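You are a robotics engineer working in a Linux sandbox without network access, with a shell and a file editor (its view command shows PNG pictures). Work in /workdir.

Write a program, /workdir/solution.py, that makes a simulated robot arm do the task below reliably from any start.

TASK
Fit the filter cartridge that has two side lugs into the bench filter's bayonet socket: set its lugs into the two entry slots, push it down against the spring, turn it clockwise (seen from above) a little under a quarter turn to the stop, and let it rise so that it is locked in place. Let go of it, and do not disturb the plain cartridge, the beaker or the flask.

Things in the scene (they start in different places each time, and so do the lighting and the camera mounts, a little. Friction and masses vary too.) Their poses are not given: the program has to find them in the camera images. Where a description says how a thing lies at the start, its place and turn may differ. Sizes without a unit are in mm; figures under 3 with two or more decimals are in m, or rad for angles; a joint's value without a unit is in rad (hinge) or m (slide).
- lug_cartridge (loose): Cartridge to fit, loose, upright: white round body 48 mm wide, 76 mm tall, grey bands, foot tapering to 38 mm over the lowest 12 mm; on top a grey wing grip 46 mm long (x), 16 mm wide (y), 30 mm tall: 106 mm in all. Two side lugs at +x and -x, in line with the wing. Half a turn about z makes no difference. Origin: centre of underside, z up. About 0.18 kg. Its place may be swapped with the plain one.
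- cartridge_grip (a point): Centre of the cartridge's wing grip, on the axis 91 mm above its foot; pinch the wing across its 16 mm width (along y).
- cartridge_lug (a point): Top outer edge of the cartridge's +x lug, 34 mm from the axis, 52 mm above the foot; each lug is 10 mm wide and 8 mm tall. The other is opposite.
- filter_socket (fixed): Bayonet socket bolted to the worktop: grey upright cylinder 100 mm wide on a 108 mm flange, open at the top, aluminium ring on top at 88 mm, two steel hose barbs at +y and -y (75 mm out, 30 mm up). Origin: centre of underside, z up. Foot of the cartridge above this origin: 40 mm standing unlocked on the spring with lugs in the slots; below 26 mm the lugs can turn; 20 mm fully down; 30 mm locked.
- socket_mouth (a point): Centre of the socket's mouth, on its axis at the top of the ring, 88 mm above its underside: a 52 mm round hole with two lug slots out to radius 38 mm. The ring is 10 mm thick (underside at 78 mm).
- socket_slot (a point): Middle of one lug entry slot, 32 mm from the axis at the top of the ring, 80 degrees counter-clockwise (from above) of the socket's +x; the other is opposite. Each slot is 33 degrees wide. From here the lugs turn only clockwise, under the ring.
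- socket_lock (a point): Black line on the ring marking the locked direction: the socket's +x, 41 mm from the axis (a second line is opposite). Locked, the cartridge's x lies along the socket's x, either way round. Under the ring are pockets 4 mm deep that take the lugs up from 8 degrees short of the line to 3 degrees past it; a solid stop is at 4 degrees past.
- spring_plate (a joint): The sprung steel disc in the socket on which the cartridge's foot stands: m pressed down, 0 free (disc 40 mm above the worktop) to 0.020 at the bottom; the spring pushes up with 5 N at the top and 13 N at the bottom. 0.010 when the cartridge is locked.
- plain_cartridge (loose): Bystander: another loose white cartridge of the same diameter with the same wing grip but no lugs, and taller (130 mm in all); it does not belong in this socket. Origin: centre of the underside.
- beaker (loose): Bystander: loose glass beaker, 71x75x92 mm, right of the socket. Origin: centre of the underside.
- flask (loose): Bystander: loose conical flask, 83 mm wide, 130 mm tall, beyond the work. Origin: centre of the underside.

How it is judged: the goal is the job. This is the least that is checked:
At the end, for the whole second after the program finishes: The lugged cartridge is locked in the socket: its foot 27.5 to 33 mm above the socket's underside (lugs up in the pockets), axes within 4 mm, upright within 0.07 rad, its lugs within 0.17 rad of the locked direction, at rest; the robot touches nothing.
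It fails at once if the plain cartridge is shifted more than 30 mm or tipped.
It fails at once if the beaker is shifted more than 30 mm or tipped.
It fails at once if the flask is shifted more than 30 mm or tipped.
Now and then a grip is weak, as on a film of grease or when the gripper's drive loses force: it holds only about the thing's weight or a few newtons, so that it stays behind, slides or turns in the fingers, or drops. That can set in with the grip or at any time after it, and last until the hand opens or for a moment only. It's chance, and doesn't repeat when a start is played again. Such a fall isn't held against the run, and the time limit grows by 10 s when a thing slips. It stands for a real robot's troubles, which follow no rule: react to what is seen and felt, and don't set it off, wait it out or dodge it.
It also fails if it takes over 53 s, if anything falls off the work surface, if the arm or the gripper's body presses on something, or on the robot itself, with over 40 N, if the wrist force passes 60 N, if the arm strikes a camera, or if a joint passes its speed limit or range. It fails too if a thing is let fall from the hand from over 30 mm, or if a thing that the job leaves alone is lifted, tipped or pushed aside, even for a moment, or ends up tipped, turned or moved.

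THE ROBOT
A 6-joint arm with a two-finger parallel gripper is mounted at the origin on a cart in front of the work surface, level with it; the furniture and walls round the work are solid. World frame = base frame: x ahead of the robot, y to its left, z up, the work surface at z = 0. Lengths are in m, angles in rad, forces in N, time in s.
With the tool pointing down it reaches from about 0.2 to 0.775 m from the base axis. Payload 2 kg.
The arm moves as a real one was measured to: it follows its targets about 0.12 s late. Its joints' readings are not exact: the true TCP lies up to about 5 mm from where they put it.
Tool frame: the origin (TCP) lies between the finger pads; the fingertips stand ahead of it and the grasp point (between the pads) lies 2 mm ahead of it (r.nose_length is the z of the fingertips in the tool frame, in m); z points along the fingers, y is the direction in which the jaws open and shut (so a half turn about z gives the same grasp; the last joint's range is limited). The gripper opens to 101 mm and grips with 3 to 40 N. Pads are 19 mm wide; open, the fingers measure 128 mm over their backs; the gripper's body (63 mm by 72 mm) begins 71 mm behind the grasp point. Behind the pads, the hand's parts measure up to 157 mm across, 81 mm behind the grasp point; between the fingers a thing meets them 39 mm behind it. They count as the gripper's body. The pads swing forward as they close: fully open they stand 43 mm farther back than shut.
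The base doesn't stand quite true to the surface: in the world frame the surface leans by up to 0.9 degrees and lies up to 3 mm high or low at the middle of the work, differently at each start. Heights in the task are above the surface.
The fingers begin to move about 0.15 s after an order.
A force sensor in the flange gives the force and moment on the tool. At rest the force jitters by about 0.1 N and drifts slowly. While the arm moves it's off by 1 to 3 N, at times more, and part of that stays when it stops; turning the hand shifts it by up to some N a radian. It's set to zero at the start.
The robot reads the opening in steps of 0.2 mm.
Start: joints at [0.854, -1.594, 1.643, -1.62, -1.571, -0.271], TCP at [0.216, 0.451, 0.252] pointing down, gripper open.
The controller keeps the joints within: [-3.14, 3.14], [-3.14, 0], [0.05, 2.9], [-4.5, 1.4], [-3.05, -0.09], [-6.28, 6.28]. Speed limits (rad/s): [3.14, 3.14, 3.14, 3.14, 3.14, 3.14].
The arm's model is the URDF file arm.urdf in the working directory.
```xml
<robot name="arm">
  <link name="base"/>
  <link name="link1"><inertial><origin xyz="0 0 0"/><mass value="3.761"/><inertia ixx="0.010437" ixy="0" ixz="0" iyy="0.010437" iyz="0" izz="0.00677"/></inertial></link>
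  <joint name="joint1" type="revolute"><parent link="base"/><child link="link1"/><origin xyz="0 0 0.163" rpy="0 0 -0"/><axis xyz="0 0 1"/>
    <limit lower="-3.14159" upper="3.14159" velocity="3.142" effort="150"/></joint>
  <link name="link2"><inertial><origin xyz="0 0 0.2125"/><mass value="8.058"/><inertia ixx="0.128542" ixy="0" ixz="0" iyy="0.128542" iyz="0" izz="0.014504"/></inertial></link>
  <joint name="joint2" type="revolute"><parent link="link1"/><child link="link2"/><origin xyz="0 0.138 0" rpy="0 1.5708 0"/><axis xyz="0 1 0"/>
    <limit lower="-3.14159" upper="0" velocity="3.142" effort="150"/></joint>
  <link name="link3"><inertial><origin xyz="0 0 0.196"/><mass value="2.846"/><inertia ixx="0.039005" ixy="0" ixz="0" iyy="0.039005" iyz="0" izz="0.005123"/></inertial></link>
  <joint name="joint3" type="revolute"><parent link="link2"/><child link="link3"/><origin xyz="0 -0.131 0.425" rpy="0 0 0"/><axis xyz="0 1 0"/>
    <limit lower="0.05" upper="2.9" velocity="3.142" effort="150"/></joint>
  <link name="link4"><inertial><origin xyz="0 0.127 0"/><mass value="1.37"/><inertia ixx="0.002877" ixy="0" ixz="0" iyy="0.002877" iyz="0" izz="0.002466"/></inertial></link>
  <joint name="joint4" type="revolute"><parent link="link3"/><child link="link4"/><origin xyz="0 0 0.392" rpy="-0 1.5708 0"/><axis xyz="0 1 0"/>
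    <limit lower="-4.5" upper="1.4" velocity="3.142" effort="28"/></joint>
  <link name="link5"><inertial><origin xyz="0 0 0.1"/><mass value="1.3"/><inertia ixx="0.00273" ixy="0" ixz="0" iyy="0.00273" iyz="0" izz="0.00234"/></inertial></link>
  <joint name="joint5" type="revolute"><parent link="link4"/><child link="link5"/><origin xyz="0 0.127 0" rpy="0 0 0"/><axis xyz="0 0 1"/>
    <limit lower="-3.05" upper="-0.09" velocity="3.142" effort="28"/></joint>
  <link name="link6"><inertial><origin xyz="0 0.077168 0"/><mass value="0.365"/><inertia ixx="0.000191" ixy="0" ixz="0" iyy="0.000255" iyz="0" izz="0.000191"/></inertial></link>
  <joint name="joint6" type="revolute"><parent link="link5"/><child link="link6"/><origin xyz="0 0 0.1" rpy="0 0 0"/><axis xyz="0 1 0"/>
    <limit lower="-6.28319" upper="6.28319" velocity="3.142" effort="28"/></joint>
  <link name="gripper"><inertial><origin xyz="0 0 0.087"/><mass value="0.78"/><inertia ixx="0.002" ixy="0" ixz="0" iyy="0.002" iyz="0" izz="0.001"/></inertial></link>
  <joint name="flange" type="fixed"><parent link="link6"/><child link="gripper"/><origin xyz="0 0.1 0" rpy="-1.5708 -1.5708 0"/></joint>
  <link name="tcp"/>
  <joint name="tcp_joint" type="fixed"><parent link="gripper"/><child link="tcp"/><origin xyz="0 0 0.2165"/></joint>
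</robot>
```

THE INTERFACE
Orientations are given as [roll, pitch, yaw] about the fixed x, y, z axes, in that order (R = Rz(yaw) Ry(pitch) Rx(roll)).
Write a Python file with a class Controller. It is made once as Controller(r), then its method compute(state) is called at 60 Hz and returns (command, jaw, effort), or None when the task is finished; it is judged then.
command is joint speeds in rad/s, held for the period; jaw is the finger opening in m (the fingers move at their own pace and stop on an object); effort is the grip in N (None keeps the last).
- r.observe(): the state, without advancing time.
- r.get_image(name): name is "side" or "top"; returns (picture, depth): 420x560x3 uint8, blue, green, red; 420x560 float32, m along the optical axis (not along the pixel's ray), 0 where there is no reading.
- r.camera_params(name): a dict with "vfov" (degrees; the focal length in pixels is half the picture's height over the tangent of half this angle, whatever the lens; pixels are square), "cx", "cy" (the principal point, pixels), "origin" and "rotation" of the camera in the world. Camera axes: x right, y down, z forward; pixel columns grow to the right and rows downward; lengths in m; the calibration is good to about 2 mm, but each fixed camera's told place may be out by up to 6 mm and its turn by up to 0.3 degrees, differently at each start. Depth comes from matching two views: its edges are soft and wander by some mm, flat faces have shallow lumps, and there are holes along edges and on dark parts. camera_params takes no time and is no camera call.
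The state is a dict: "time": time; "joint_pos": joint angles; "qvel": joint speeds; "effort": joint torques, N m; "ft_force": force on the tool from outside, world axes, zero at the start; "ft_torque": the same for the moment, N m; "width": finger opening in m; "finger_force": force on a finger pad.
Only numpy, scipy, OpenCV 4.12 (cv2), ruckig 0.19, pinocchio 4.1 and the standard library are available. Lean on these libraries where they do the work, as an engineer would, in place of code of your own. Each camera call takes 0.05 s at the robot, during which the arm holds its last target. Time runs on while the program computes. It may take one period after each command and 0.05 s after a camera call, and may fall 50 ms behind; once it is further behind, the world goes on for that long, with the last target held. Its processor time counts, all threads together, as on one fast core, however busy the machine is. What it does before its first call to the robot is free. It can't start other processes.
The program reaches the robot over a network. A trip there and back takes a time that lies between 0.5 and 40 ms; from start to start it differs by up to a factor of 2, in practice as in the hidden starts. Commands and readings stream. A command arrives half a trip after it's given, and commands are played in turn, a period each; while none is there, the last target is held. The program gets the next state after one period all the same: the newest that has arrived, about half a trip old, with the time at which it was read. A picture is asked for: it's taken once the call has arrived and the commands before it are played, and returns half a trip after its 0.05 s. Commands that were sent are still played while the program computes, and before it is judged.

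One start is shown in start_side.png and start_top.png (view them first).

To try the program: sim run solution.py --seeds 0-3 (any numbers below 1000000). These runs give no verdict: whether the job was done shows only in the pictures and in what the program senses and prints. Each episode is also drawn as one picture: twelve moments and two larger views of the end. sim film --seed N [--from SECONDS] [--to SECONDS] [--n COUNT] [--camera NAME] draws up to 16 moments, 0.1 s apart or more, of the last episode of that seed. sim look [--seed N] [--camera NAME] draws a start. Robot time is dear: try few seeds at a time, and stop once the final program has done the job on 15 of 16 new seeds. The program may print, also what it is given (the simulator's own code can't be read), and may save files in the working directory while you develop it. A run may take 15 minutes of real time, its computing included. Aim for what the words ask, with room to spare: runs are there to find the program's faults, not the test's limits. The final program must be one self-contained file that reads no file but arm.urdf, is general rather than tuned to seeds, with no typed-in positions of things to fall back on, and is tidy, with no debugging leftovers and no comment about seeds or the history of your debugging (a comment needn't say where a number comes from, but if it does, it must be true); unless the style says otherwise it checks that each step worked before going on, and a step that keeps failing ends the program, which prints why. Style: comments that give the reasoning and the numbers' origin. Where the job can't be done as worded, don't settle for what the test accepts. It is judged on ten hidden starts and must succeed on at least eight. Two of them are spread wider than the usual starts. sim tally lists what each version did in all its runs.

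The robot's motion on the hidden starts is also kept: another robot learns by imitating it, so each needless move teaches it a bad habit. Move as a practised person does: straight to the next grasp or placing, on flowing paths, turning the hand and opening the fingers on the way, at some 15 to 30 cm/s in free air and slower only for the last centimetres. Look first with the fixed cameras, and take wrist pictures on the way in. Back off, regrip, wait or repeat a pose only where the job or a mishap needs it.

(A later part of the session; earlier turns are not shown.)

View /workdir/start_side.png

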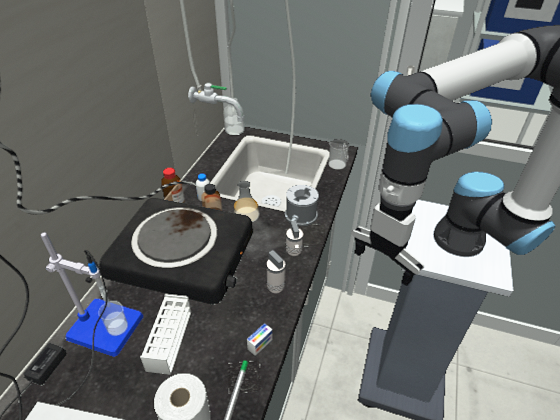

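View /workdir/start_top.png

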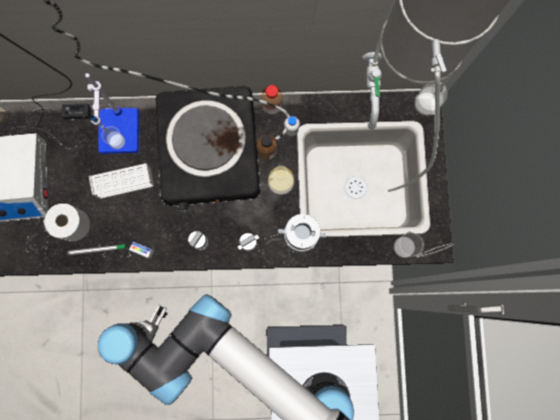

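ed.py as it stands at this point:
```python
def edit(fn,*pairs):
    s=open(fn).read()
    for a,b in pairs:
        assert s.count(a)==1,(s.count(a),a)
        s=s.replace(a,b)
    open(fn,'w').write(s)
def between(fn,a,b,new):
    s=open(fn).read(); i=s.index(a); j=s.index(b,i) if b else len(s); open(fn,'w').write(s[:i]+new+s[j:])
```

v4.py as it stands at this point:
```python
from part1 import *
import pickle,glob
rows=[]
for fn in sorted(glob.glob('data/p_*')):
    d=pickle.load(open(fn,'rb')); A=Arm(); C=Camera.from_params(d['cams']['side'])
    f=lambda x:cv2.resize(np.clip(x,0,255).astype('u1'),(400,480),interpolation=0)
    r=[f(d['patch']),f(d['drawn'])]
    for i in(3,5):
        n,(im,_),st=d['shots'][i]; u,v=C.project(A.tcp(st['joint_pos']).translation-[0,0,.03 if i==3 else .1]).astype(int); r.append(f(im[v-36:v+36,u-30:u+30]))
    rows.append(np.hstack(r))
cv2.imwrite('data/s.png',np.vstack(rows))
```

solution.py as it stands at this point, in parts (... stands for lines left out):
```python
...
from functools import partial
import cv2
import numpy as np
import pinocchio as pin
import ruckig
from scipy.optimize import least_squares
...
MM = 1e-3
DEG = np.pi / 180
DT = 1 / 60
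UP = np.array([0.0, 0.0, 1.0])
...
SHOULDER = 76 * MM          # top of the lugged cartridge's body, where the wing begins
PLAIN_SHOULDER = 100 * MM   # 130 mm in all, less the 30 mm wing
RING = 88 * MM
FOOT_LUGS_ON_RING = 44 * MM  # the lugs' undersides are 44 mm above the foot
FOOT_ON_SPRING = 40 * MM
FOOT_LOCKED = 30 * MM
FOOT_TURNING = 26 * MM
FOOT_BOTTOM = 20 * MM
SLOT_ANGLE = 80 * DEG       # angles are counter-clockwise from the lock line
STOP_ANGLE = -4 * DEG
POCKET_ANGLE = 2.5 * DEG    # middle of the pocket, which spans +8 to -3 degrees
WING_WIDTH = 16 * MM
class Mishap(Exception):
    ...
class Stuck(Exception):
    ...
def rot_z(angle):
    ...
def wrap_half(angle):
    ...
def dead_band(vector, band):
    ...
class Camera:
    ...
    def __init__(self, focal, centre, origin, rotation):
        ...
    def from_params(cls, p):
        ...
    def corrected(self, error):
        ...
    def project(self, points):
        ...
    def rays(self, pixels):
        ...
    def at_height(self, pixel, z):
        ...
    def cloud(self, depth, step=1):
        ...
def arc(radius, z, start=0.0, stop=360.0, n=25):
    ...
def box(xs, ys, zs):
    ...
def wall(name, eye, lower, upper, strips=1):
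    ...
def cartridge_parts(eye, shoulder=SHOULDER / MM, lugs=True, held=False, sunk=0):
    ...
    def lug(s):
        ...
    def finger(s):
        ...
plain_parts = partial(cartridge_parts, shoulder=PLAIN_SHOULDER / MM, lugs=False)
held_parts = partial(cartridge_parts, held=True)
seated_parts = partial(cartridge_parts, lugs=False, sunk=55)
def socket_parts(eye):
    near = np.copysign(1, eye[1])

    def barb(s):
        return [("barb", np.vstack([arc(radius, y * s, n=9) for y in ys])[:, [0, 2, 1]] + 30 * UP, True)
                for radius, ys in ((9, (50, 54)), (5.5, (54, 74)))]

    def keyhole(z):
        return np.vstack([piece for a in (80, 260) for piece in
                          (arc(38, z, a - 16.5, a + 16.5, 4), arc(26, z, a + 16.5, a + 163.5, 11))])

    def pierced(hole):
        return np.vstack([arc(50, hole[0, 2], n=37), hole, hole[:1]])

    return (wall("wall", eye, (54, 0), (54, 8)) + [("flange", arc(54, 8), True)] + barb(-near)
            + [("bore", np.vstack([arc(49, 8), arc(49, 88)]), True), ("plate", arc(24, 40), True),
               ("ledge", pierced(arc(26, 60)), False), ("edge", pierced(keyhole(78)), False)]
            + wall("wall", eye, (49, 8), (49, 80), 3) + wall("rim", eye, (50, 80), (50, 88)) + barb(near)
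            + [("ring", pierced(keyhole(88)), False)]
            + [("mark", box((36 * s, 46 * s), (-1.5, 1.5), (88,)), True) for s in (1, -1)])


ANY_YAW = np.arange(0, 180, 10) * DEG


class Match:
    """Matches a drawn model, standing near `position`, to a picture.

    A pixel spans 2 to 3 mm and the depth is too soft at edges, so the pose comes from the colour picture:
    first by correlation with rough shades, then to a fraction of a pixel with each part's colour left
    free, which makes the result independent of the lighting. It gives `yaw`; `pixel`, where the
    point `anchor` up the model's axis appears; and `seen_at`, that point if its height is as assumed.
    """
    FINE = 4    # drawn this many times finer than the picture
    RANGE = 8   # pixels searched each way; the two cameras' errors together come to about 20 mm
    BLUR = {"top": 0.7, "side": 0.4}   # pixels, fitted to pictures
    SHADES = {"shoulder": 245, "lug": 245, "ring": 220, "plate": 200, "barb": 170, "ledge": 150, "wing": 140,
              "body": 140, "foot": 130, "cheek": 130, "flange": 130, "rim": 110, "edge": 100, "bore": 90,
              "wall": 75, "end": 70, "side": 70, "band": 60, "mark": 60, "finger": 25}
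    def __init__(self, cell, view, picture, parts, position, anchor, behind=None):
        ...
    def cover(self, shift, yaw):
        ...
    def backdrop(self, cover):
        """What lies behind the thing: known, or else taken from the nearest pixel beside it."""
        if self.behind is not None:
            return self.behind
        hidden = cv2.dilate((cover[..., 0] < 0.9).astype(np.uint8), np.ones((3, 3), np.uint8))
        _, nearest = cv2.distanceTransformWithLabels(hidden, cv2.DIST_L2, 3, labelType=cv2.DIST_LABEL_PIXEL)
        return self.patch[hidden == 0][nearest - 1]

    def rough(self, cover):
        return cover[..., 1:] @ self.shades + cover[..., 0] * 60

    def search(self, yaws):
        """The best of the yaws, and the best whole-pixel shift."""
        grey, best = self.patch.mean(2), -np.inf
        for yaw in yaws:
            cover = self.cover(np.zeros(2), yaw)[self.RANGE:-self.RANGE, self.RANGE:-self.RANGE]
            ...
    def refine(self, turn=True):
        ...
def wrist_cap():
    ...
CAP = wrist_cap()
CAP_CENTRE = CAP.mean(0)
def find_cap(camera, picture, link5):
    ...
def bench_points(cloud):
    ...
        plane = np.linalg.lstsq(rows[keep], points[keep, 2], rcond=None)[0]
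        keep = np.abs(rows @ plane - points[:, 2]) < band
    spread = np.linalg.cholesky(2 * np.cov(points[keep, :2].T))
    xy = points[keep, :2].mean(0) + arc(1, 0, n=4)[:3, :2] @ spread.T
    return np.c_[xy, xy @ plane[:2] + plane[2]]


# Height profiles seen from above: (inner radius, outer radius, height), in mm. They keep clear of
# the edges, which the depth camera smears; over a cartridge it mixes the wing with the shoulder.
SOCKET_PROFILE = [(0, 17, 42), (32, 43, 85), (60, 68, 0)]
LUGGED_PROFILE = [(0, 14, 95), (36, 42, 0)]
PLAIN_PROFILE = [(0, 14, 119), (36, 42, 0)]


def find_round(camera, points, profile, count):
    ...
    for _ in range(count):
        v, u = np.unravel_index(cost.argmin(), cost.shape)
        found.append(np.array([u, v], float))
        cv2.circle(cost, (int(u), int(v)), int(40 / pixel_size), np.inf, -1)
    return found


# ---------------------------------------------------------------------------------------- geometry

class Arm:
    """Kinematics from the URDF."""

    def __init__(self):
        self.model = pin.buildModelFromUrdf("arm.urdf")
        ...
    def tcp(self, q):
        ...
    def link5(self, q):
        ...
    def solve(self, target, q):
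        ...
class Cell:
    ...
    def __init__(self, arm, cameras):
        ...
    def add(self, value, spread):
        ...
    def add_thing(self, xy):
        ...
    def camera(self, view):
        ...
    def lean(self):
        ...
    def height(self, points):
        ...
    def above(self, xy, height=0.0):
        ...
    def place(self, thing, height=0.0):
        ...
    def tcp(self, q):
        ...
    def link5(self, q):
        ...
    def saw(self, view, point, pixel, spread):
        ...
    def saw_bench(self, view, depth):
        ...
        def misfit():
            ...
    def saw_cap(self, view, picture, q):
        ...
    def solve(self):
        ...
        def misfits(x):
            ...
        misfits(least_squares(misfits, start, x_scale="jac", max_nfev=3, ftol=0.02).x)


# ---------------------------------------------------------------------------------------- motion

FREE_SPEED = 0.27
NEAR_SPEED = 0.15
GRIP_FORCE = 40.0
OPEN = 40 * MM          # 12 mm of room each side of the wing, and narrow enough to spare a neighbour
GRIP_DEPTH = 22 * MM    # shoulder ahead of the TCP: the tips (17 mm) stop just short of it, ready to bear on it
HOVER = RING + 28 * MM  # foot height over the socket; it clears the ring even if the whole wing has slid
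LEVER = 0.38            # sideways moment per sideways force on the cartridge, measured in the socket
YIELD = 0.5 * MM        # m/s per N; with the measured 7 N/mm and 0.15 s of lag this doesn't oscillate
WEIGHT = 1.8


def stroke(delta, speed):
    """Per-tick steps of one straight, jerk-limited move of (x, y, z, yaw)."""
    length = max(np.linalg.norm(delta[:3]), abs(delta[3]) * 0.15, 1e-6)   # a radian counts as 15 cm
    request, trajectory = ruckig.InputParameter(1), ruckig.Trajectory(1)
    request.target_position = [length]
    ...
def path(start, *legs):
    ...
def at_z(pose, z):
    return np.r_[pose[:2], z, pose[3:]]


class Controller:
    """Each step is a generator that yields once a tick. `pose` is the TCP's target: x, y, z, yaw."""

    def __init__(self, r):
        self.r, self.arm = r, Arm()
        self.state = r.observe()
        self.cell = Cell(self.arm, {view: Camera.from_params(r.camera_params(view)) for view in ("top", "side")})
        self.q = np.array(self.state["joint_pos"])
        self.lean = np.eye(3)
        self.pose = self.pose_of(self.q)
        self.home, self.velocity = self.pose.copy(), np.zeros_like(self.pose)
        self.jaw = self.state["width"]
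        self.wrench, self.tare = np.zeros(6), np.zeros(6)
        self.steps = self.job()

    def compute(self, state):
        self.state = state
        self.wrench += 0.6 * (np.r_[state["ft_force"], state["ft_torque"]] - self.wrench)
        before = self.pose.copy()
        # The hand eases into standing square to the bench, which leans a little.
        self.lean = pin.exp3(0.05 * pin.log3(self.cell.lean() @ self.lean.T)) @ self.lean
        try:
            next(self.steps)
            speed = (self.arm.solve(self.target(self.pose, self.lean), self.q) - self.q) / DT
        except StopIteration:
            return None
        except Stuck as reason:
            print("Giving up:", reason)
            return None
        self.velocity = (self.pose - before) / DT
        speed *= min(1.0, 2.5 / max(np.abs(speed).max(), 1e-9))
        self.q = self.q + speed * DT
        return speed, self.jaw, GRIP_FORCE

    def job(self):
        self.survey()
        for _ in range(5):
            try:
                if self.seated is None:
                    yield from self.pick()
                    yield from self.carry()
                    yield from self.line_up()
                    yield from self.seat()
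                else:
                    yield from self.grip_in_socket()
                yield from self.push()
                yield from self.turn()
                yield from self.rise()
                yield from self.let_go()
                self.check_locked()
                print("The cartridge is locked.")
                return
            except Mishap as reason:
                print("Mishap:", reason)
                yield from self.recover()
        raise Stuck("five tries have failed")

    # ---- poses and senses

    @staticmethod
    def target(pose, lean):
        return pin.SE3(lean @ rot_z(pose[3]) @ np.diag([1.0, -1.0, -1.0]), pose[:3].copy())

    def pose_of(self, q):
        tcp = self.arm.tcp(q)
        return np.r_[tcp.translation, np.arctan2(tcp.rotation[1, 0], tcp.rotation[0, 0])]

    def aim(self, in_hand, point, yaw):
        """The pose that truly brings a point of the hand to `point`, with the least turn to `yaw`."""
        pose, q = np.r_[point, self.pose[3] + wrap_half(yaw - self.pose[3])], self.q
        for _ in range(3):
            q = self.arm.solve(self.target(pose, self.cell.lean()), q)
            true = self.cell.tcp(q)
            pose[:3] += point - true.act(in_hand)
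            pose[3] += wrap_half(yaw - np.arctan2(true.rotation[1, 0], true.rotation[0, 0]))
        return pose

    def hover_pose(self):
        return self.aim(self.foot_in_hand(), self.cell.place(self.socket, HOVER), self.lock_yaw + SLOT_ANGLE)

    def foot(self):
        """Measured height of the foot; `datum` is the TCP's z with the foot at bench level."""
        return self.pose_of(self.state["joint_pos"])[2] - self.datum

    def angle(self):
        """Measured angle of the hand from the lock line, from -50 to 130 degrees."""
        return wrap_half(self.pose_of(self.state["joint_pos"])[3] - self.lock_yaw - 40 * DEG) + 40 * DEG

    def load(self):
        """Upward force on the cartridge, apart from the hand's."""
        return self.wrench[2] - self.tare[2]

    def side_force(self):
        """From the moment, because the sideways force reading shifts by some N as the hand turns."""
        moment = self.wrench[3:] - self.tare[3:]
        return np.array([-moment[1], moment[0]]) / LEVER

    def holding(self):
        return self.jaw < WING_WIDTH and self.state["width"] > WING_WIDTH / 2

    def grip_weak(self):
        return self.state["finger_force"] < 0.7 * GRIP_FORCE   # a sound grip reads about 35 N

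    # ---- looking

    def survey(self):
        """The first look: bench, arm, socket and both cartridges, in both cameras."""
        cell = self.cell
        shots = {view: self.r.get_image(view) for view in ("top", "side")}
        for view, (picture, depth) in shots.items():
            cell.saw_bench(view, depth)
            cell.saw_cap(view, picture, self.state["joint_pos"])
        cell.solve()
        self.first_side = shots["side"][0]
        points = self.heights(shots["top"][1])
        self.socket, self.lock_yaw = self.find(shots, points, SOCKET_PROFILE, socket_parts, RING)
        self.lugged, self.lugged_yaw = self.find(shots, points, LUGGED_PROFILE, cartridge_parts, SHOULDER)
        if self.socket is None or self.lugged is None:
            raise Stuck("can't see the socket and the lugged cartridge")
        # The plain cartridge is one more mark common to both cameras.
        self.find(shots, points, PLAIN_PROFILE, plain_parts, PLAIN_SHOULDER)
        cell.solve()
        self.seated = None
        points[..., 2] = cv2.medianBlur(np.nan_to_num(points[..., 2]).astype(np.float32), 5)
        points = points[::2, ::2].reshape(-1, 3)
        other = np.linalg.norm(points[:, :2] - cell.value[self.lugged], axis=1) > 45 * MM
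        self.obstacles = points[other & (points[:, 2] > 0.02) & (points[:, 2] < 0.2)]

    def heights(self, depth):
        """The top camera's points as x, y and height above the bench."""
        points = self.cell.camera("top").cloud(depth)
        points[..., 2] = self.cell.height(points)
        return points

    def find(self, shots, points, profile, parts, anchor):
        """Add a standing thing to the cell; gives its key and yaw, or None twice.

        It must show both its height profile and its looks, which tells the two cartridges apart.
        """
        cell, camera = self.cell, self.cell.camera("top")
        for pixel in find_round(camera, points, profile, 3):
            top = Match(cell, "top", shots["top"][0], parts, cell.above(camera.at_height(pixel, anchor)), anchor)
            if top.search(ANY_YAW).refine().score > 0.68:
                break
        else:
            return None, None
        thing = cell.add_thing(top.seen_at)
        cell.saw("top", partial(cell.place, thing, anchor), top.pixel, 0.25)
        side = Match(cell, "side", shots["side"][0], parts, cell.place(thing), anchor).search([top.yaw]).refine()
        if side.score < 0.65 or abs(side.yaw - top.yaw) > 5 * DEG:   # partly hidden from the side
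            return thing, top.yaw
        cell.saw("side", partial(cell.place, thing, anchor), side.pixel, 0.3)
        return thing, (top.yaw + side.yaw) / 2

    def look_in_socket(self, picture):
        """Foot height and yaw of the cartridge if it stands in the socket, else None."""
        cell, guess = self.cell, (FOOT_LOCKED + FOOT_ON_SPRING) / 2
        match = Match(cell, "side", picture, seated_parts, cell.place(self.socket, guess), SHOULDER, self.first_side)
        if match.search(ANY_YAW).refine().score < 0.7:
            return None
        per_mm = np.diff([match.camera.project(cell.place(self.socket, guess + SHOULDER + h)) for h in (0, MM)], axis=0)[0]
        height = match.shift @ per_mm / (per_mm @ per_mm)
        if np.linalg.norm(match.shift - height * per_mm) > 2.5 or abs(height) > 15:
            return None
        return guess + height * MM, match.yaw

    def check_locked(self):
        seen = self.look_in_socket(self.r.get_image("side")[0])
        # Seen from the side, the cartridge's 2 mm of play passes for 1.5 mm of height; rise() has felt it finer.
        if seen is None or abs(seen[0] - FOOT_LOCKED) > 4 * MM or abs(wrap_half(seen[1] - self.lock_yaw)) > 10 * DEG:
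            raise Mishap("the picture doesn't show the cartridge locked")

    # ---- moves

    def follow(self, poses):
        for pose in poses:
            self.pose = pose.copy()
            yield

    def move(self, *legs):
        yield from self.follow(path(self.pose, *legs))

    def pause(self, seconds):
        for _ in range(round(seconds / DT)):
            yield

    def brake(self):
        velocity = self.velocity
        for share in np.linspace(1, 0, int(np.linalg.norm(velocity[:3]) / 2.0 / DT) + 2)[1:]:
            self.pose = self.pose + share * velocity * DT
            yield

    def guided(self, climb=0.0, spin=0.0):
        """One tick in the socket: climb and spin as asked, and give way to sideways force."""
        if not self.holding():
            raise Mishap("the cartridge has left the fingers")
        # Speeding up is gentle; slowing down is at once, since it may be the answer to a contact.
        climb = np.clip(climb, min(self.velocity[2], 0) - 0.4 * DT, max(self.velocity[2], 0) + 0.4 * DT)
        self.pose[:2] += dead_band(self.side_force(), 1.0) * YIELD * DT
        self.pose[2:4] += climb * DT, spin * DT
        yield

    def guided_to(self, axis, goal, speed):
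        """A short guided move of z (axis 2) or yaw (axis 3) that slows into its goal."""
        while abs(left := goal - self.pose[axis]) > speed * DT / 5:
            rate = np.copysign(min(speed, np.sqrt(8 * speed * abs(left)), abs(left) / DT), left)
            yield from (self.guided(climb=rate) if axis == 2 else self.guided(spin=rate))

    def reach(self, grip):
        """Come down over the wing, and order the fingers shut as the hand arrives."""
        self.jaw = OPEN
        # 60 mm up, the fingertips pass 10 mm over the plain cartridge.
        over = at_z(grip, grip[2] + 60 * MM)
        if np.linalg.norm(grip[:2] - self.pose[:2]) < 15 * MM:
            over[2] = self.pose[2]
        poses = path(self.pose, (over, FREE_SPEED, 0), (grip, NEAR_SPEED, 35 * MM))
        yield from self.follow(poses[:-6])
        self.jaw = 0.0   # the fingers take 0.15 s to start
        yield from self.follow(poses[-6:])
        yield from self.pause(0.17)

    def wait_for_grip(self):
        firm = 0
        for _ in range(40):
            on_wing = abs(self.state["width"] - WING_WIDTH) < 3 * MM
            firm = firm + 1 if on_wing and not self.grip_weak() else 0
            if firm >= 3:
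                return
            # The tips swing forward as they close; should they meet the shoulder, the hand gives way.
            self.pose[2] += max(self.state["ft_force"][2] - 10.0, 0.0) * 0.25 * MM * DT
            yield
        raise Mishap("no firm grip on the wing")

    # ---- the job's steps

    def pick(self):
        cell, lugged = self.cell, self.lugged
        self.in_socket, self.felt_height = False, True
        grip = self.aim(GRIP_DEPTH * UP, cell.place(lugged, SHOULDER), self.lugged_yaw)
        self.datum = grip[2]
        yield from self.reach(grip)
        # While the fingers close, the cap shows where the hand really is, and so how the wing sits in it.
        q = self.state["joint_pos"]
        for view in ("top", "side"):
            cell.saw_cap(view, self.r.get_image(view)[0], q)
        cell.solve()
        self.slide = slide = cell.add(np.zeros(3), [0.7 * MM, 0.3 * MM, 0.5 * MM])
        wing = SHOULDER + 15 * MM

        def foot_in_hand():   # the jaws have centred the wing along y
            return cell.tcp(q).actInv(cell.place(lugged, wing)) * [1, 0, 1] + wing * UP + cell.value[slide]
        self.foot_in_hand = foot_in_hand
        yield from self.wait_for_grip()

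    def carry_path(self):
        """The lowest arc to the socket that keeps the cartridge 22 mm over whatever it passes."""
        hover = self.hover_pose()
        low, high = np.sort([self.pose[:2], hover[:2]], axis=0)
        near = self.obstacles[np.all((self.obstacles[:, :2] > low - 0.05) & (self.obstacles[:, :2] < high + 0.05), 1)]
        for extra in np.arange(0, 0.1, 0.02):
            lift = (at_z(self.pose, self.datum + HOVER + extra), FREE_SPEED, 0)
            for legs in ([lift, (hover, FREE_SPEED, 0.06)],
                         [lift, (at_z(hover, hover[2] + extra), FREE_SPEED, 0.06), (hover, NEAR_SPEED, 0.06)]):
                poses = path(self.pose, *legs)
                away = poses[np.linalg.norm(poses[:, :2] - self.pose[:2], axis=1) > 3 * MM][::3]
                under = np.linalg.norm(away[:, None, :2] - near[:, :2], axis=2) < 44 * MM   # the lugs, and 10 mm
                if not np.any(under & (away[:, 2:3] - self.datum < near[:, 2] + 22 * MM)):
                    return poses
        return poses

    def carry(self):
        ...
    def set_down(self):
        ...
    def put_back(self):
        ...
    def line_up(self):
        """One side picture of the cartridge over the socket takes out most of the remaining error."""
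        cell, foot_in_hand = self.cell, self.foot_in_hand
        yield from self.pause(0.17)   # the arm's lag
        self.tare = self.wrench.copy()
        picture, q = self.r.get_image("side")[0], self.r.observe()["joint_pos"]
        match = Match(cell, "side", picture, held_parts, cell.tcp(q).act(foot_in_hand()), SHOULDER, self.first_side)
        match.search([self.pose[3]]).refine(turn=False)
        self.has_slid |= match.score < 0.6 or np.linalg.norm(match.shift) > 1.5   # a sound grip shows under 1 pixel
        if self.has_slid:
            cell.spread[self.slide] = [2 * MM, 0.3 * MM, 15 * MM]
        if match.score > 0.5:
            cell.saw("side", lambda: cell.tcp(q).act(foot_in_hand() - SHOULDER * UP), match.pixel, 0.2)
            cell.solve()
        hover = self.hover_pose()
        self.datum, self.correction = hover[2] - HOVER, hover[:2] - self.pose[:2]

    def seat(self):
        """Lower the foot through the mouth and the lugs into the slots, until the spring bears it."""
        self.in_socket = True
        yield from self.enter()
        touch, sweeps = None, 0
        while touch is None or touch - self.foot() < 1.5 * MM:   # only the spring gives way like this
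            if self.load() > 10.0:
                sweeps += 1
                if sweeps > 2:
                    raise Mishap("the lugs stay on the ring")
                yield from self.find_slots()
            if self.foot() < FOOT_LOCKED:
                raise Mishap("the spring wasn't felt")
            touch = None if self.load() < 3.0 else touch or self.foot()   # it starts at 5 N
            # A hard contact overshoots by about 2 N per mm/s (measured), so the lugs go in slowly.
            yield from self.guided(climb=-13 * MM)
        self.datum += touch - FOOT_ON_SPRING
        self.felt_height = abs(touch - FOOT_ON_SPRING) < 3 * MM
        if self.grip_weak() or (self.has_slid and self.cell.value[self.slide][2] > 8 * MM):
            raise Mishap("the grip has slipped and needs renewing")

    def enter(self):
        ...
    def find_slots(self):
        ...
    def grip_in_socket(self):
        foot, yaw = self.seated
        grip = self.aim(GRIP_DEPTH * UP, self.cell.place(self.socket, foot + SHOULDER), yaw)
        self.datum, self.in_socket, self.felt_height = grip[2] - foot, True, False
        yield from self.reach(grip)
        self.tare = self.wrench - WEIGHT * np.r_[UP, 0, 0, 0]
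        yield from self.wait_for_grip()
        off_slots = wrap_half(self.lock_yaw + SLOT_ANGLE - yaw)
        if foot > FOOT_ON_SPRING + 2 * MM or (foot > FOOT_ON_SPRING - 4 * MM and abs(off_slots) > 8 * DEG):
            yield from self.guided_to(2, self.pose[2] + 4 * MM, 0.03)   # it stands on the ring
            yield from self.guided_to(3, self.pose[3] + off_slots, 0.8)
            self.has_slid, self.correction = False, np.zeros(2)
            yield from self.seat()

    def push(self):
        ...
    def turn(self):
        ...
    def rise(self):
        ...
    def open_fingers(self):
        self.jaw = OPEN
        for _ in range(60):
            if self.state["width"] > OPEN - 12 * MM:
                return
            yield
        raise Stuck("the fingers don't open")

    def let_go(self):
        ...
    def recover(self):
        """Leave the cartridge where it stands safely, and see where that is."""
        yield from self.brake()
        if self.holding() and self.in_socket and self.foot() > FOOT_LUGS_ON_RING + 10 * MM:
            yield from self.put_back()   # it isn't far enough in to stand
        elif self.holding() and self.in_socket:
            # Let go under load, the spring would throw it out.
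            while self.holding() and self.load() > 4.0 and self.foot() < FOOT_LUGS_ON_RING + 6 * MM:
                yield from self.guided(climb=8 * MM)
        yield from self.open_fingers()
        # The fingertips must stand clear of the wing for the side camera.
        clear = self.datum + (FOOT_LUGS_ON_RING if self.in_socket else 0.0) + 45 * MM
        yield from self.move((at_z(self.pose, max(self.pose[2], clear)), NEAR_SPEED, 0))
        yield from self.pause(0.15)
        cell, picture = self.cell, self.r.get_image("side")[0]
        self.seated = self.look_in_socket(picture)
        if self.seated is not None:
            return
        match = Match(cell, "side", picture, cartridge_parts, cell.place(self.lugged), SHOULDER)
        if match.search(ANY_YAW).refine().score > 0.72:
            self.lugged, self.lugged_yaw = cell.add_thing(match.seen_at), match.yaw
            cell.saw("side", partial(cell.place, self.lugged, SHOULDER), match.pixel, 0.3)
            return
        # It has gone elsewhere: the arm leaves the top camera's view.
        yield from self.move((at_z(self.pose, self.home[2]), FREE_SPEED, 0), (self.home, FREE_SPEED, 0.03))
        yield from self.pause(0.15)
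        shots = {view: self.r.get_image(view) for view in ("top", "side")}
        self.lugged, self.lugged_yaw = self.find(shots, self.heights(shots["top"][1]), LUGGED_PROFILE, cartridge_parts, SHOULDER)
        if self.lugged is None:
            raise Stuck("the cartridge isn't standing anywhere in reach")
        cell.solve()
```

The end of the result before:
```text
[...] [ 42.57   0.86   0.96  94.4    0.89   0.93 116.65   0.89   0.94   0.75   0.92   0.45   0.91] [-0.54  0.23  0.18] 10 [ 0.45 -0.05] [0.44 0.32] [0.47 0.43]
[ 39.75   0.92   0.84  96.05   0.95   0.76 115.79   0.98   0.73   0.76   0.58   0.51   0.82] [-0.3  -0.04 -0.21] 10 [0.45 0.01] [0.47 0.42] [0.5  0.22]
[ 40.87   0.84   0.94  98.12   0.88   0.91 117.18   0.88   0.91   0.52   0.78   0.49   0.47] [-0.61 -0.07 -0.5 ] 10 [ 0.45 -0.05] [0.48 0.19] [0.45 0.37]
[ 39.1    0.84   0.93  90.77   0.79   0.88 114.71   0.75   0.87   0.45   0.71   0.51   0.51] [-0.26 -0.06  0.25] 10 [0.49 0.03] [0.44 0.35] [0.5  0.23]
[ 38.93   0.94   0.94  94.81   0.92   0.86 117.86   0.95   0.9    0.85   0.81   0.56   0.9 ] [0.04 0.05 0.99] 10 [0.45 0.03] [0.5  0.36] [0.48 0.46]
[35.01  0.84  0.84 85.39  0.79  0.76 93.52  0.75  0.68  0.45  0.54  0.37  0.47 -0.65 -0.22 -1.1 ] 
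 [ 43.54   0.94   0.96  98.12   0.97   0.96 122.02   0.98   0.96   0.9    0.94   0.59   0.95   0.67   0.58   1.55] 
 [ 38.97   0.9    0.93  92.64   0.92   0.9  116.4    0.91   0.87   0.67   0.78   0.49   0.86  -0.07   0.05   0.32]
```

```bash
cd /workdir; cat > t5.py <<'E'
exec(open('t4.py').read().split("for fn in")[0])
ims=[]
for k,fn in enumerate(sorted(glob.glob('data/r_*'))):
    d=pickle.load(open(fn,'rb')); r=R(d); c=Controller(r); c.survey(); cell=c.cell; cam=cell.camera('top'); P=c.heights(r.get_image('top')[1]); top=r.get_image('top')[0]
    out=[]
    for u in find_round(cam,P,[(0,14,107),(36,42,0)],4):
        u=u.astype(int); v,uu=np.mgrid[:420,:560]; m=np.hypot(uu-u[0],v-u[1])<4.8; h=P[...,2][m]
        out.append('%s n%d p50 %.0f p80 %.0f'%(u,np.isfinite(h).sum(),np.nanpercentile(h,50)/MM,np.nanpercentile(h,80)/MM))
    print(k,out)
    if k in(13,5,17):
        z=cv2.applyColorMap(np.clip((np.nan_to_num(P[...,2])+.01)/.15*255,0,255).astype('u1'),cv2.COLORMAP_TURBO); z[np.isnan(P[...,2])]=0
        ims.append(cv2.resize(np.hstack([x[190:300,130:360] for x in(top,z)]),None,fx=4,fy=4,interpolation=0))
cv2.imwrite('data/s.png',np.vstack(ims))
E
OMP_NUM_THREADS=1 python3 t5.py
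```

View /workdir/data/s.png

```text
0 ['[265 233] n68 p50 119 p80 125', '[237 241] n69 p50 94 p80 99', '[480 358] n69 p50 110 p80 117', '[480 374] n68 p50 109 p80 114']
1 ['[244 240] n69 p50 114 p80 124', '[217 221] n69 p50 95 p80 100', '[476 337] n69 p50 111 p80 115', '[472 322] n68 p50 107 p80 110']
2 ['[259 247] n69 p50 118 p80 128', '[225 226] n69 p50 93 p80 100', '[483 419] n38 p50 107 p80 112', '[272 142] n69 p50 103 p80 113']
3 ['[178 224] n69 p50 97 p80 103', '[254 236] n68 p50 121 p80 128', '[277 145] n69 p50 109 p80 120', '[491 370] n21 p50 106 p80 111']
4 ['[237 236] n69 p50 116 p80 123', '[193 218] n69 p50 92 p80 100', '[462 333] n68 p50 106 p80 112', '[466 347] n68 p50 111 p80 117']
5 ['[235 237] n69 p50 111 p80 119', '[169 229] n69 p50 97 p80 103', '[483 355] n69 p50 110 p80 115', '[274 135] n69 p50 111 p80 121']
6 ['[183 235] n69 p50 109 p80 123', '[265 247] n69 p50 97 p80 102', '[277 146] n69 p50 108 p80 116', '[477 363] n69 p50 107 p80 113']
7 ['[234 246] n68 p50 97 p80 103', '[178 240] n69 p50 114 p80 124', '[264 142] n67 p50 113 p80 119', '[464 322] n69 p50 107 p80 111']
8 ['[258 229] n69 p50 112 p80 125', '[190 253] n69 p50 98 p80 104', '[476 331] n68 p50 113 p80 117', '[270 145] n69 p50 108 p80 121']
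9 ['[262 226] n69 p50 118 p80 126', '[222 222] n69 p50 90 p80 98', '[276 140] n69 p50 113 p80 121', '[474 358] n69 p50 105 p80 109']
10 ['[252 223] n68 p50 96 p80 102', '[184 222] n68 p50 122 p80 127', '[482 350] n68 p50 106 p80 111', '[480 334] n69 p50 109 p80 115']
11 ['[261 213] n69 p50 99 p80 107', '[214 235] n68 p50 111 p80 126', '[274 142] n68 p50 110 p80 120', '[486 418] n48 p50 110 p80 114']
12 ['[204 226] n68 p50 109 p80 124', '[242 224] n69 p50 96 p80 102', '[473 360] n69 p50 109 p80 114', '[268 141] n69 p50 111 p80 121']
13 ['[212 242] n69 p50 97 p80 104', '[188 240] n62 p50 107 p80 124', '[269 148] n69 p50 109 p80 117', '[464 342] n69 p50 107 p80 110']
14 ['[214 251] n68 p50 96 p80 102', '[180 239] n69 p50 117 p80 124', '[275 149] n69 p50 109 p80 118', '[474 402] n69 p50 107 p80 110']
15 ['[174 233] n69 p50 99 p80 104', '[239 226] n68 p50 117 p80 123', '[464 347] n68 p50 112 p80 117', '[473 376] n19 p50 104 p80 109']
16 ['[254 236] n69 p50 99 p80 104', '[194 247] n68 p50 107 p80 124', '[272 144] n69 p50 108 p80 117', '[477 370] n64 p50 113 p80 116']
17 ['[248 223] n69 p50 114 p80 120', '[205 244] n69 p50 94 p80 101', '[277 139] n69 p50 110 p80 120', '[481 419] n39 p50 107 p80 114']
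18 ['[196 220] n67 p50 99 p80 104', '[163 226] n69 p50 118 p80 126', '[270 141] n68 p50 103 p80 115', '[464 361] n69 p50 109 p80 113']
```

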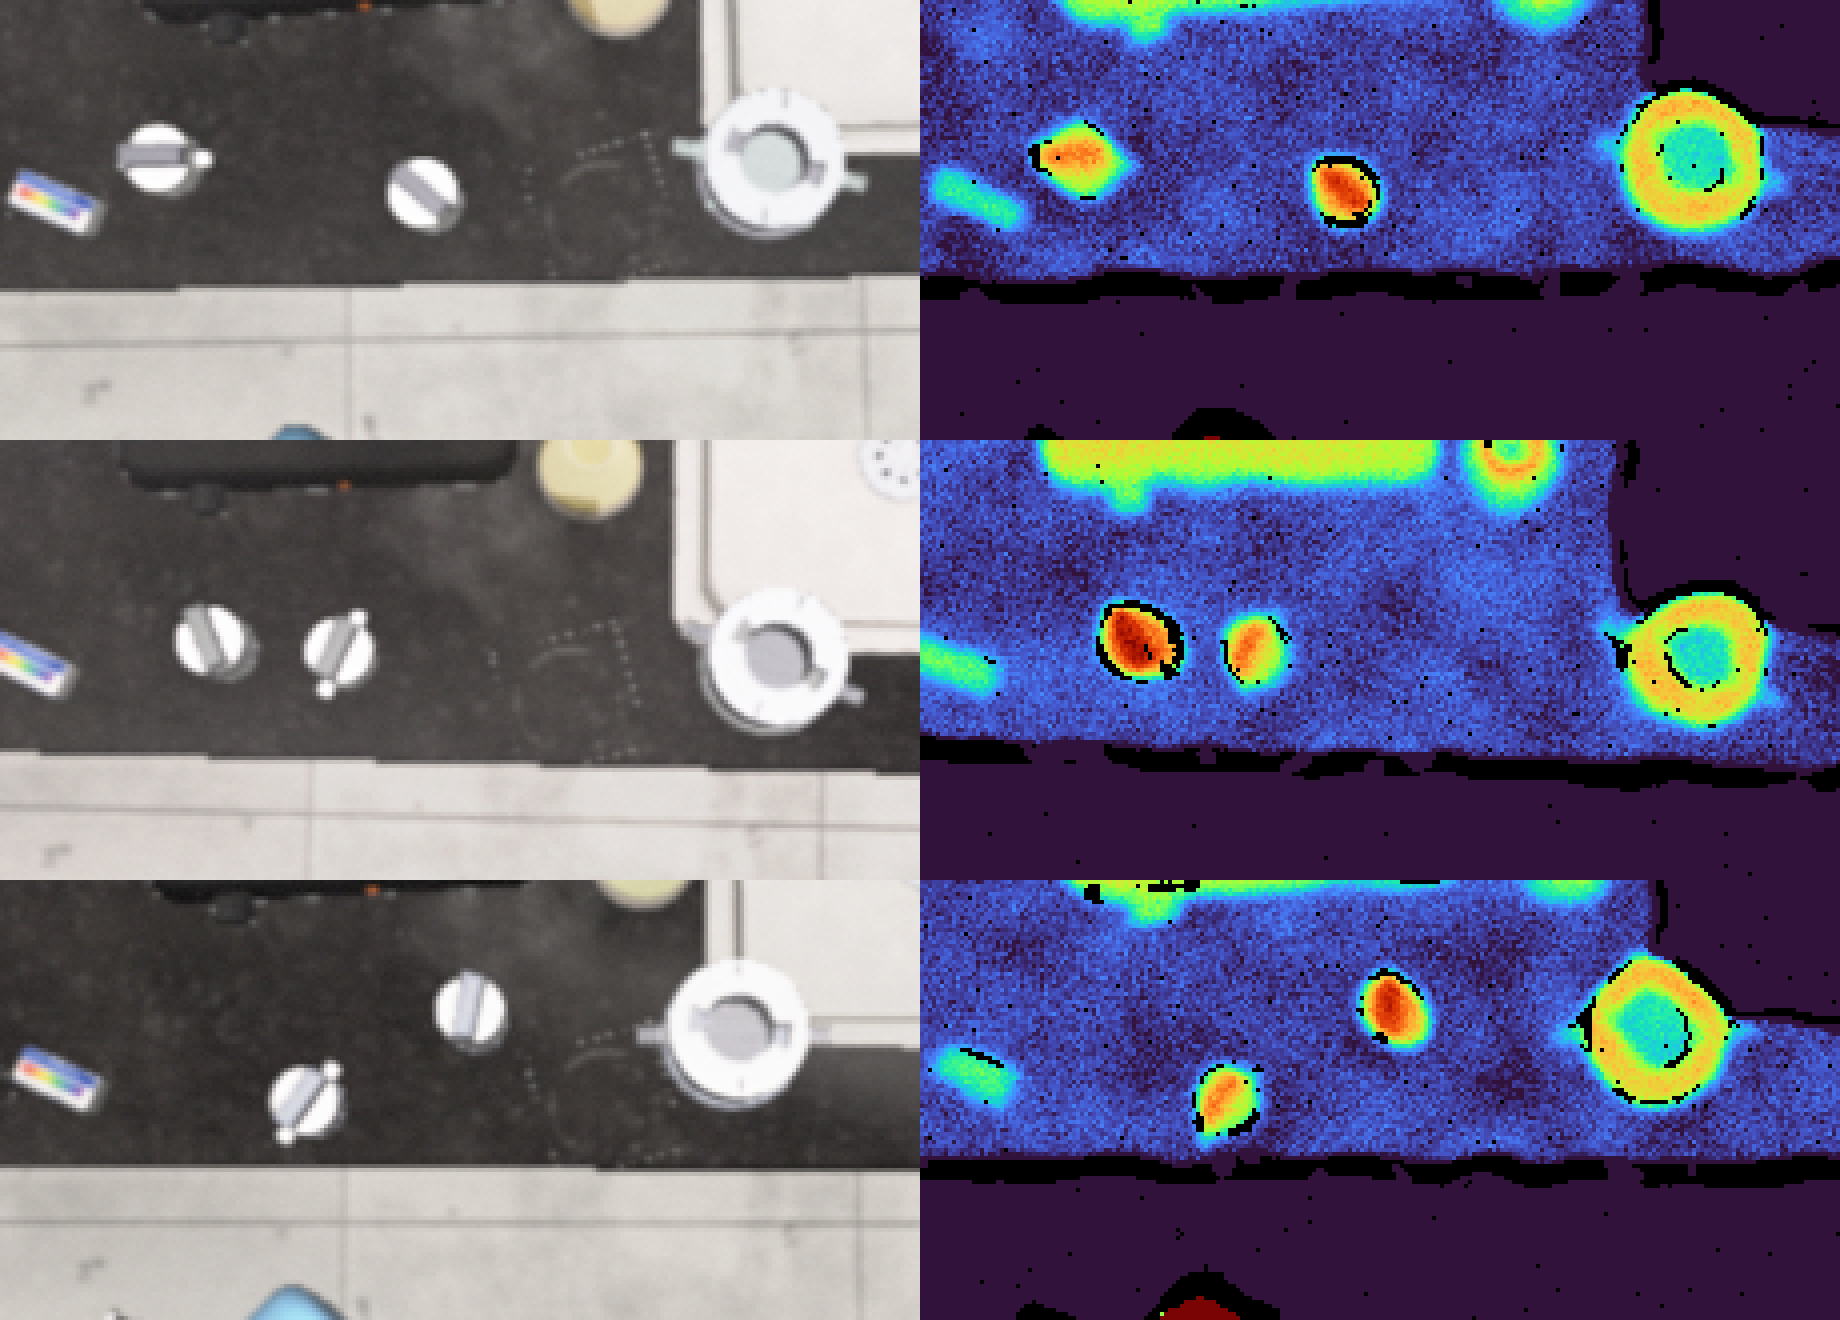

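```bash
cd /workdir; python3 - <<'E'
from ed import *
f='part1.py'
between(f,"# Height profiles seen","# ---------------------------------------------------------------------------------------- geometry",'''# Height profiles seen from above: zones of (inner radius, outer radius, height) in mm, the highest first.
# They keep clear of edges, which the depth camera smears; it shows the narrow wings about 6 mm too low.
SOCKET_PROFILE = [(32, 43, 85), (0, 17, 42), (60, 68, 0)]
LUGGED_PROFILE = [(0, 14, 100), (36, 42, 0)]
PLAIN_PROFILE = [(0, 14, 124), (36, 42, 0)]


def find_round(camera, points, profile):
    """Pixels of up to four places within reach that show a height profile, best first."""
    known = np.isfinite(points[..., 2]).astype(np.float32)
    height = np.clip(np.nan_to_num(points[..., 2]), 0, 0.2).astype(np.float32) / MM
    pixel_size = (camera.origin[2] - RING) / camera.focal / MM
    n = int(profile[-1][1] / pixel_size) + 1
    radius = np.hypot(*np.mgrid[-n:n + 1, -n:n + 1]) * pixel_size
    zones = [((radius >= inner) & (radius <= outer)).astype(np.float32) for inner, outer, _ in profile]
    cost = np.zeros_like(height)
    for zone, (_, _, level) in zip(zones, profile):
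        miss = np.minimum(np.abs(height - level), 50) * known
        cost += (cv2.filter2D(miss, -1, zone) + 50) / (cv2.filter2D(known, -1, zone) + 1)
    in_reach = (np.hypot(points[..., 0], points[..., 1]) < 0.775).astype(np.float32)
    cost[cv2.blur(in_reach, (5, 5)) < 0.2] = np.inf
    for _ in range(4):
        v, u = map(int, np.unravel_index(cost.argmin(), cost.shape))
        cv2.circle(cost, (u, v), int(40 / pixel_size), np.inf, -1)
        # The two cartridges look much alike from above, but their wings are 24 mm apart in height.
        top = np.percentile(cv2.getRectSubPix(height, radius.shape, (u, v))[zones[0] > 0], 80)
        if abs(top - profile[0][2]) < 12:
            yield np.array([u, v], float)


''')
edit(f,('''    which makes the result independent''' if 0 else "It gives `yaw`; `pixel`, where the\n    point `anchor` up the model's axis appears; and `seen_at`, that point if its height is as assumed.",
"It gives `yaw`; `pixel`, where the\n    point `anchor` up the model's axis appears; `seen_at`, that point if its height is as assumed; and\n    `score`, the correlation with the rough shades (measured: 0.75 to 0.98 on the thing, under 0.6 without it)."),
("    def rough(self, cover):\n","    def rough(self, cover):\n        \"\"\"The model in its rough shades, on the dark bench.\"\"\"\n"))
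f='part2.py'
between(f,"OPEN = 40","HOVER =",'''OPEN = 32 * MM          # 8 mm of room each side of the wing, and narrow enough to spare a close neighbour
TIP_GAP = 5 * MM        # fingertips over the shoulder: clear of it, yet soon bearing on it if the grip slides
''')
edit(f,("WEIGHT = 1.8\n","WEIGHT = 1.8            # N, for 0.18 kg\nLAST_TRY = 42.0         # s; a further try in the socket takes about 9 of the 53\n"),
("self.aim(GRIP_DEPTH * UP, cell.place(lugged","self.aim(self.shoulder_in_hand, cell.place(lugged"),
("self.aim(GRIP_DEPTH * UP, self.cell.place(self.socket","self.aim(self.shoulder_in_hand, self.cell.place(self.socket"),
('''        self.steps = self.job()
''','''        self.shoulder_in_hand = (r.nose_length + TIP_GAP) * UP

        self.first_side = None                      # the side picture before anything moved
        self.obstacles = None                       # x, y and height of whatever stands on the bench
        self.socket = self.lock_yaw = None          # key in the cell, and yaw of the lock line
        self.lugged = self.lugged_yaw = None        # the same for the cartridge on the bench
        self.seated = None                          # its foot height and yaw, if it was last seen in the socket
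        self.foot_in_hand = self.slide = None       # how it sits in the hand; key of its slide in the fingers
        self.has_slid = self.in_socket = False
        self.datum = None                           # the TCP's z with the foot at bench level
        self.felt_height = False                    # has the spring confirmed the datum?
        self.correction = np.zeros(2)               # sideways move still to be made on the way in
        self.carried = None                         # the poses of the last carry
        self.steps = self.job()
'''),
("        self.seated = None\n        points","        points"),
('"""Measured height of the foot; `datum` is the TCP\'s z with the foot at bench level."""','"""Height of the foot, from the joints\' readings."""'),
('''                yield from self.recover()
''','''                yield from self.recover()
                if self.state["time"] > LAST_TRY:
                    raise Stuck("no time for another try")
'''),
('''gives its key and yaw, or None twice.

        It must show both its height profile and its looks, which tells the two cartridges apart.
        """''','''gives its key and yaw, or None twice."""'''),
("find_round(camera, points, profile, 3)","find_round(camera, points, profile)"),(".score > 0.68:",".score > 0.6:"),
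("self.in_socket, self.felt_height = False, True","self.in_socket = False"),
('''        per_mm = np.diff([match.camera.project(cell.place(self.socket, guess + SHOULDER + h)) for h in (0, MM)], axis=0)[0]
''','''        shoulder = cell.place(self.socket, guess + SHOULDER)
        per_mm = match.camera.project(shoulder + MM * UP) - match.camera.project(shoulder)
'''),
(".refine().score > 0.72:",".refine().score > 0.72 and np.linalg.norm(match.shift) < 5:"),
('''        self.lugged, self.lugged_yaw = self.find(shots, self.heights(shots["top"][1]), LUGGED_PROFILE, cartridge_parts, SHOULDER)
''','''        points = self.heights(shots["top"][1])
        self.lugged, self.lugged_yaw = self.find(shots, points, LUGGED_PROFILE, cartridge_parts, SHOULDER)
'''),
("> OPEN - 12 * MM:","> OPEN - 4 * MM:"),
("                    return poses\n        return poses","                    return poses\n        return poses   # the highest arc clears the tallest loose thing, 130 mm, with 66 to spare"),
('''        yield from self.pause(0.17)

    def wait''','''        yield from self.pause(SETTLE)

    def wait'''),("yield from self.pause(0.17)   # the arm's lag","yield from self.pause(SETTLE)"),
("GRIP_FORCE = 40.0\n","SETTLE = 0.17           # s before a picture, for the arm's lag of 0.12\nGRIP_FORCE = 40.0\n"),
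("        if self.grip_weak() or (self.has_slid and","        if self.grip_weak() or (self.has_slid and"),
)
s=open(f).read().replace("self.pause(0.15)","self.pause(SETTLE)"); open(f,'w').write(s)
between(f,"    def wait_for_grip","    # ---- the job's steps",'''    def wait_for_grip(self):
        """Wait until the fingers pinch the wing at full force; a grip that stays weak is taken once more."""
        for renewed in (False, True):
            firm = 0
            for _ in range(30):
                on_wing = abs(self.state["width"] - WING_WIDTH) < 3 * MM
                firm = firm + 1 if on_wing and not self.grip_weak() else 0
                if firm >= 3:
                    return
                # The tips swing forward as they close; should they meet the shoulder, the hand gives way.
                self.pose[2] += max(self.state["ft_force"][2] - 10.0, 0.0) * 0.25 * MM * DT
                yield
            if renewed or not on_wing:
                raise Mishap("no firm grip on the wing")
            yield from self.open_fingers()
            self.jaw = 0.0

''')
E
cat part1.py part2.py > solution.py; cat solution.py dev_tail.py > dev.py; awk 'length>120{print FILENAME": "FNR}' solution.py
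OMP_NUM_THREADS=1 python3 t4.py | cut -c1-200 | tail -12
mk(){ cat solution.py dev_tail.py > f_$1.py; cat >> f_$1.py; }
mk turn <<'E'
_g=Base.guided
def g(s,climb=0.,spin=0.):
    if s.phase=='turn' and not getattr(s,'done',0) and s.angle()<40*DEG: s.done=1; raise Mishap('injected')
    yield from _g(s,climb,spin)
Controller.guided=g
def fault(s,o):
    if s.phase=='pick' and not getattr(s,'opened',0):
        if s.jaw==0: s.shut=1
        if getattr(s,'shut',0) and s.jaw>0: s.opened=1
        return o[0],o[1],15.
    return o
Controller.fault=fault
E
mk slid <<'E'
_r=Base.reach
def reach(s,grip):
    if not getattr(s,'done',0): s.done=1; grip=grip+[0,0,.013,0]
    yield from _r(s,grip)
Controller.reach=reach
_p=Controller.pick
def pick(s):
    yield from _p(s)
    f=s.foot_in_hand; s.foot_in_hand=lambda: f()-.013*UP
Controller.pick=pick
E
mk back <<'E'
_e=Base.enter
def e(s):
    if not getattr(s,'done',0): s.done=1; raise Mishap('injected')
    yield from _e(s)
Controller.enter=e
E
(sim run f_turn.py --seeds 28; sim run f_slid.py --seeds 29; sim run f_back.py --seeds 21) | grep -v ' run$'
```

```text
seed 28: ran (20.32 s, 0.39 s of it while the program computed)
  peaks (forces smoothed over 0.04 s; joint_speed as a share of its limit): {'wrist_N': 20.89, 'joint_speed': 0.38}
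  printed:
    Mishap: injected
    The cartridge is locked.
    pick 4.2 Fz2.5 hand[-1.18  0.   98.08] | carry 6.1  | line_up 6.2 sh[-0.18 -0.05] c[-0.37  0.04] | seat 9.1 dz-0.7 xy[-0.  0.] | push 9.6  | turn 10.6 ang-49.1 xy[-0.03  0.01] | seen [24.65 29.52] | recover 12.4  | grip_in_socket 13.7  | push 15.0  | turn 16.9 ang-27.9 xy[-0.  0.] | rise 17.8 foot30.2 | seen [29.   -1.11]
    [0.91, 0.93, 0.92, 0.93, 0.92, 0.92, 0.87, 0.91, 0.89] /workdir/data/r_22362592087.pkl
seed 28 drawn, picture: /workdir/pics/film_31_28.png
seed 29: ran (21.03 s, 0.34 s of it while the program computed)
  peaks (forces smoothed over 0.04 s; joint_speed as a share of its limit): {'wrist_N': 22.33, 'joint_speed': 0.38}
  printed:
    Mishap: the grip has slipped and needs renewing
    The cartridge is locked.
    pick 2.9 Fz3.0 hand[ -0.82   0.   110.29] | carry 5.0  | line_up 5.2 sh[-0.52  3.16] c[-0.35 -0.31] | seat 9.6 dz1.3 xy[-0.  0.] | seen [39.   78.46] | recover 11.3  | grip_in_socket 12.6  | push 14.9  | turn 17.6 ang-76.9 xy[-0.01 -0.02] | rise 18.5 foot30.2 | seen [29.75 -0.63]
    [0.93, 0.94, 0.96, 0.81, 0.97, 0.94, 0.71, 0.96, 0.94] /workdir/data/r_22388636432.pkl
seed 29 drawn, picture: /workdir/pics/film_32_29.png
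seed 21: ran (1.59 s, 0.16 s of it while the program computed)
  peaks (forces smoothed over 0.04 s; joint_speed as a share of its limit): {'wrist_N': 0.02, 'joint_speed': 0.0}
  printed:
    Giving up: can't see the socket and the lugged cartridge
    
    [0.28] /workdir/data/r_22418986408.pkl
Traceback (most recent call last):
  File "/workdir/t4.py", line 12, in <module>
    d=pickle.load(open(fn,'rb')); r=R(d); c=Controller(r); c.survey(); cell=c.cell; cam=cell.camera('top'); P=c.heights(r.get_image('top')[1]); top=r.get_image('top')[0]; side=r.get_image('side')[0]
                                            ~~~~~~~~~~^^^
  File "/workdir/solution.py", line 520, in __init__
    self.shoulder_in_hand = (r.nose_length + TIP_GAP) * UP
                             ^^^^^^^^^^^^^
AttributeError: 'R' object has no attribute 'nose_length'
```

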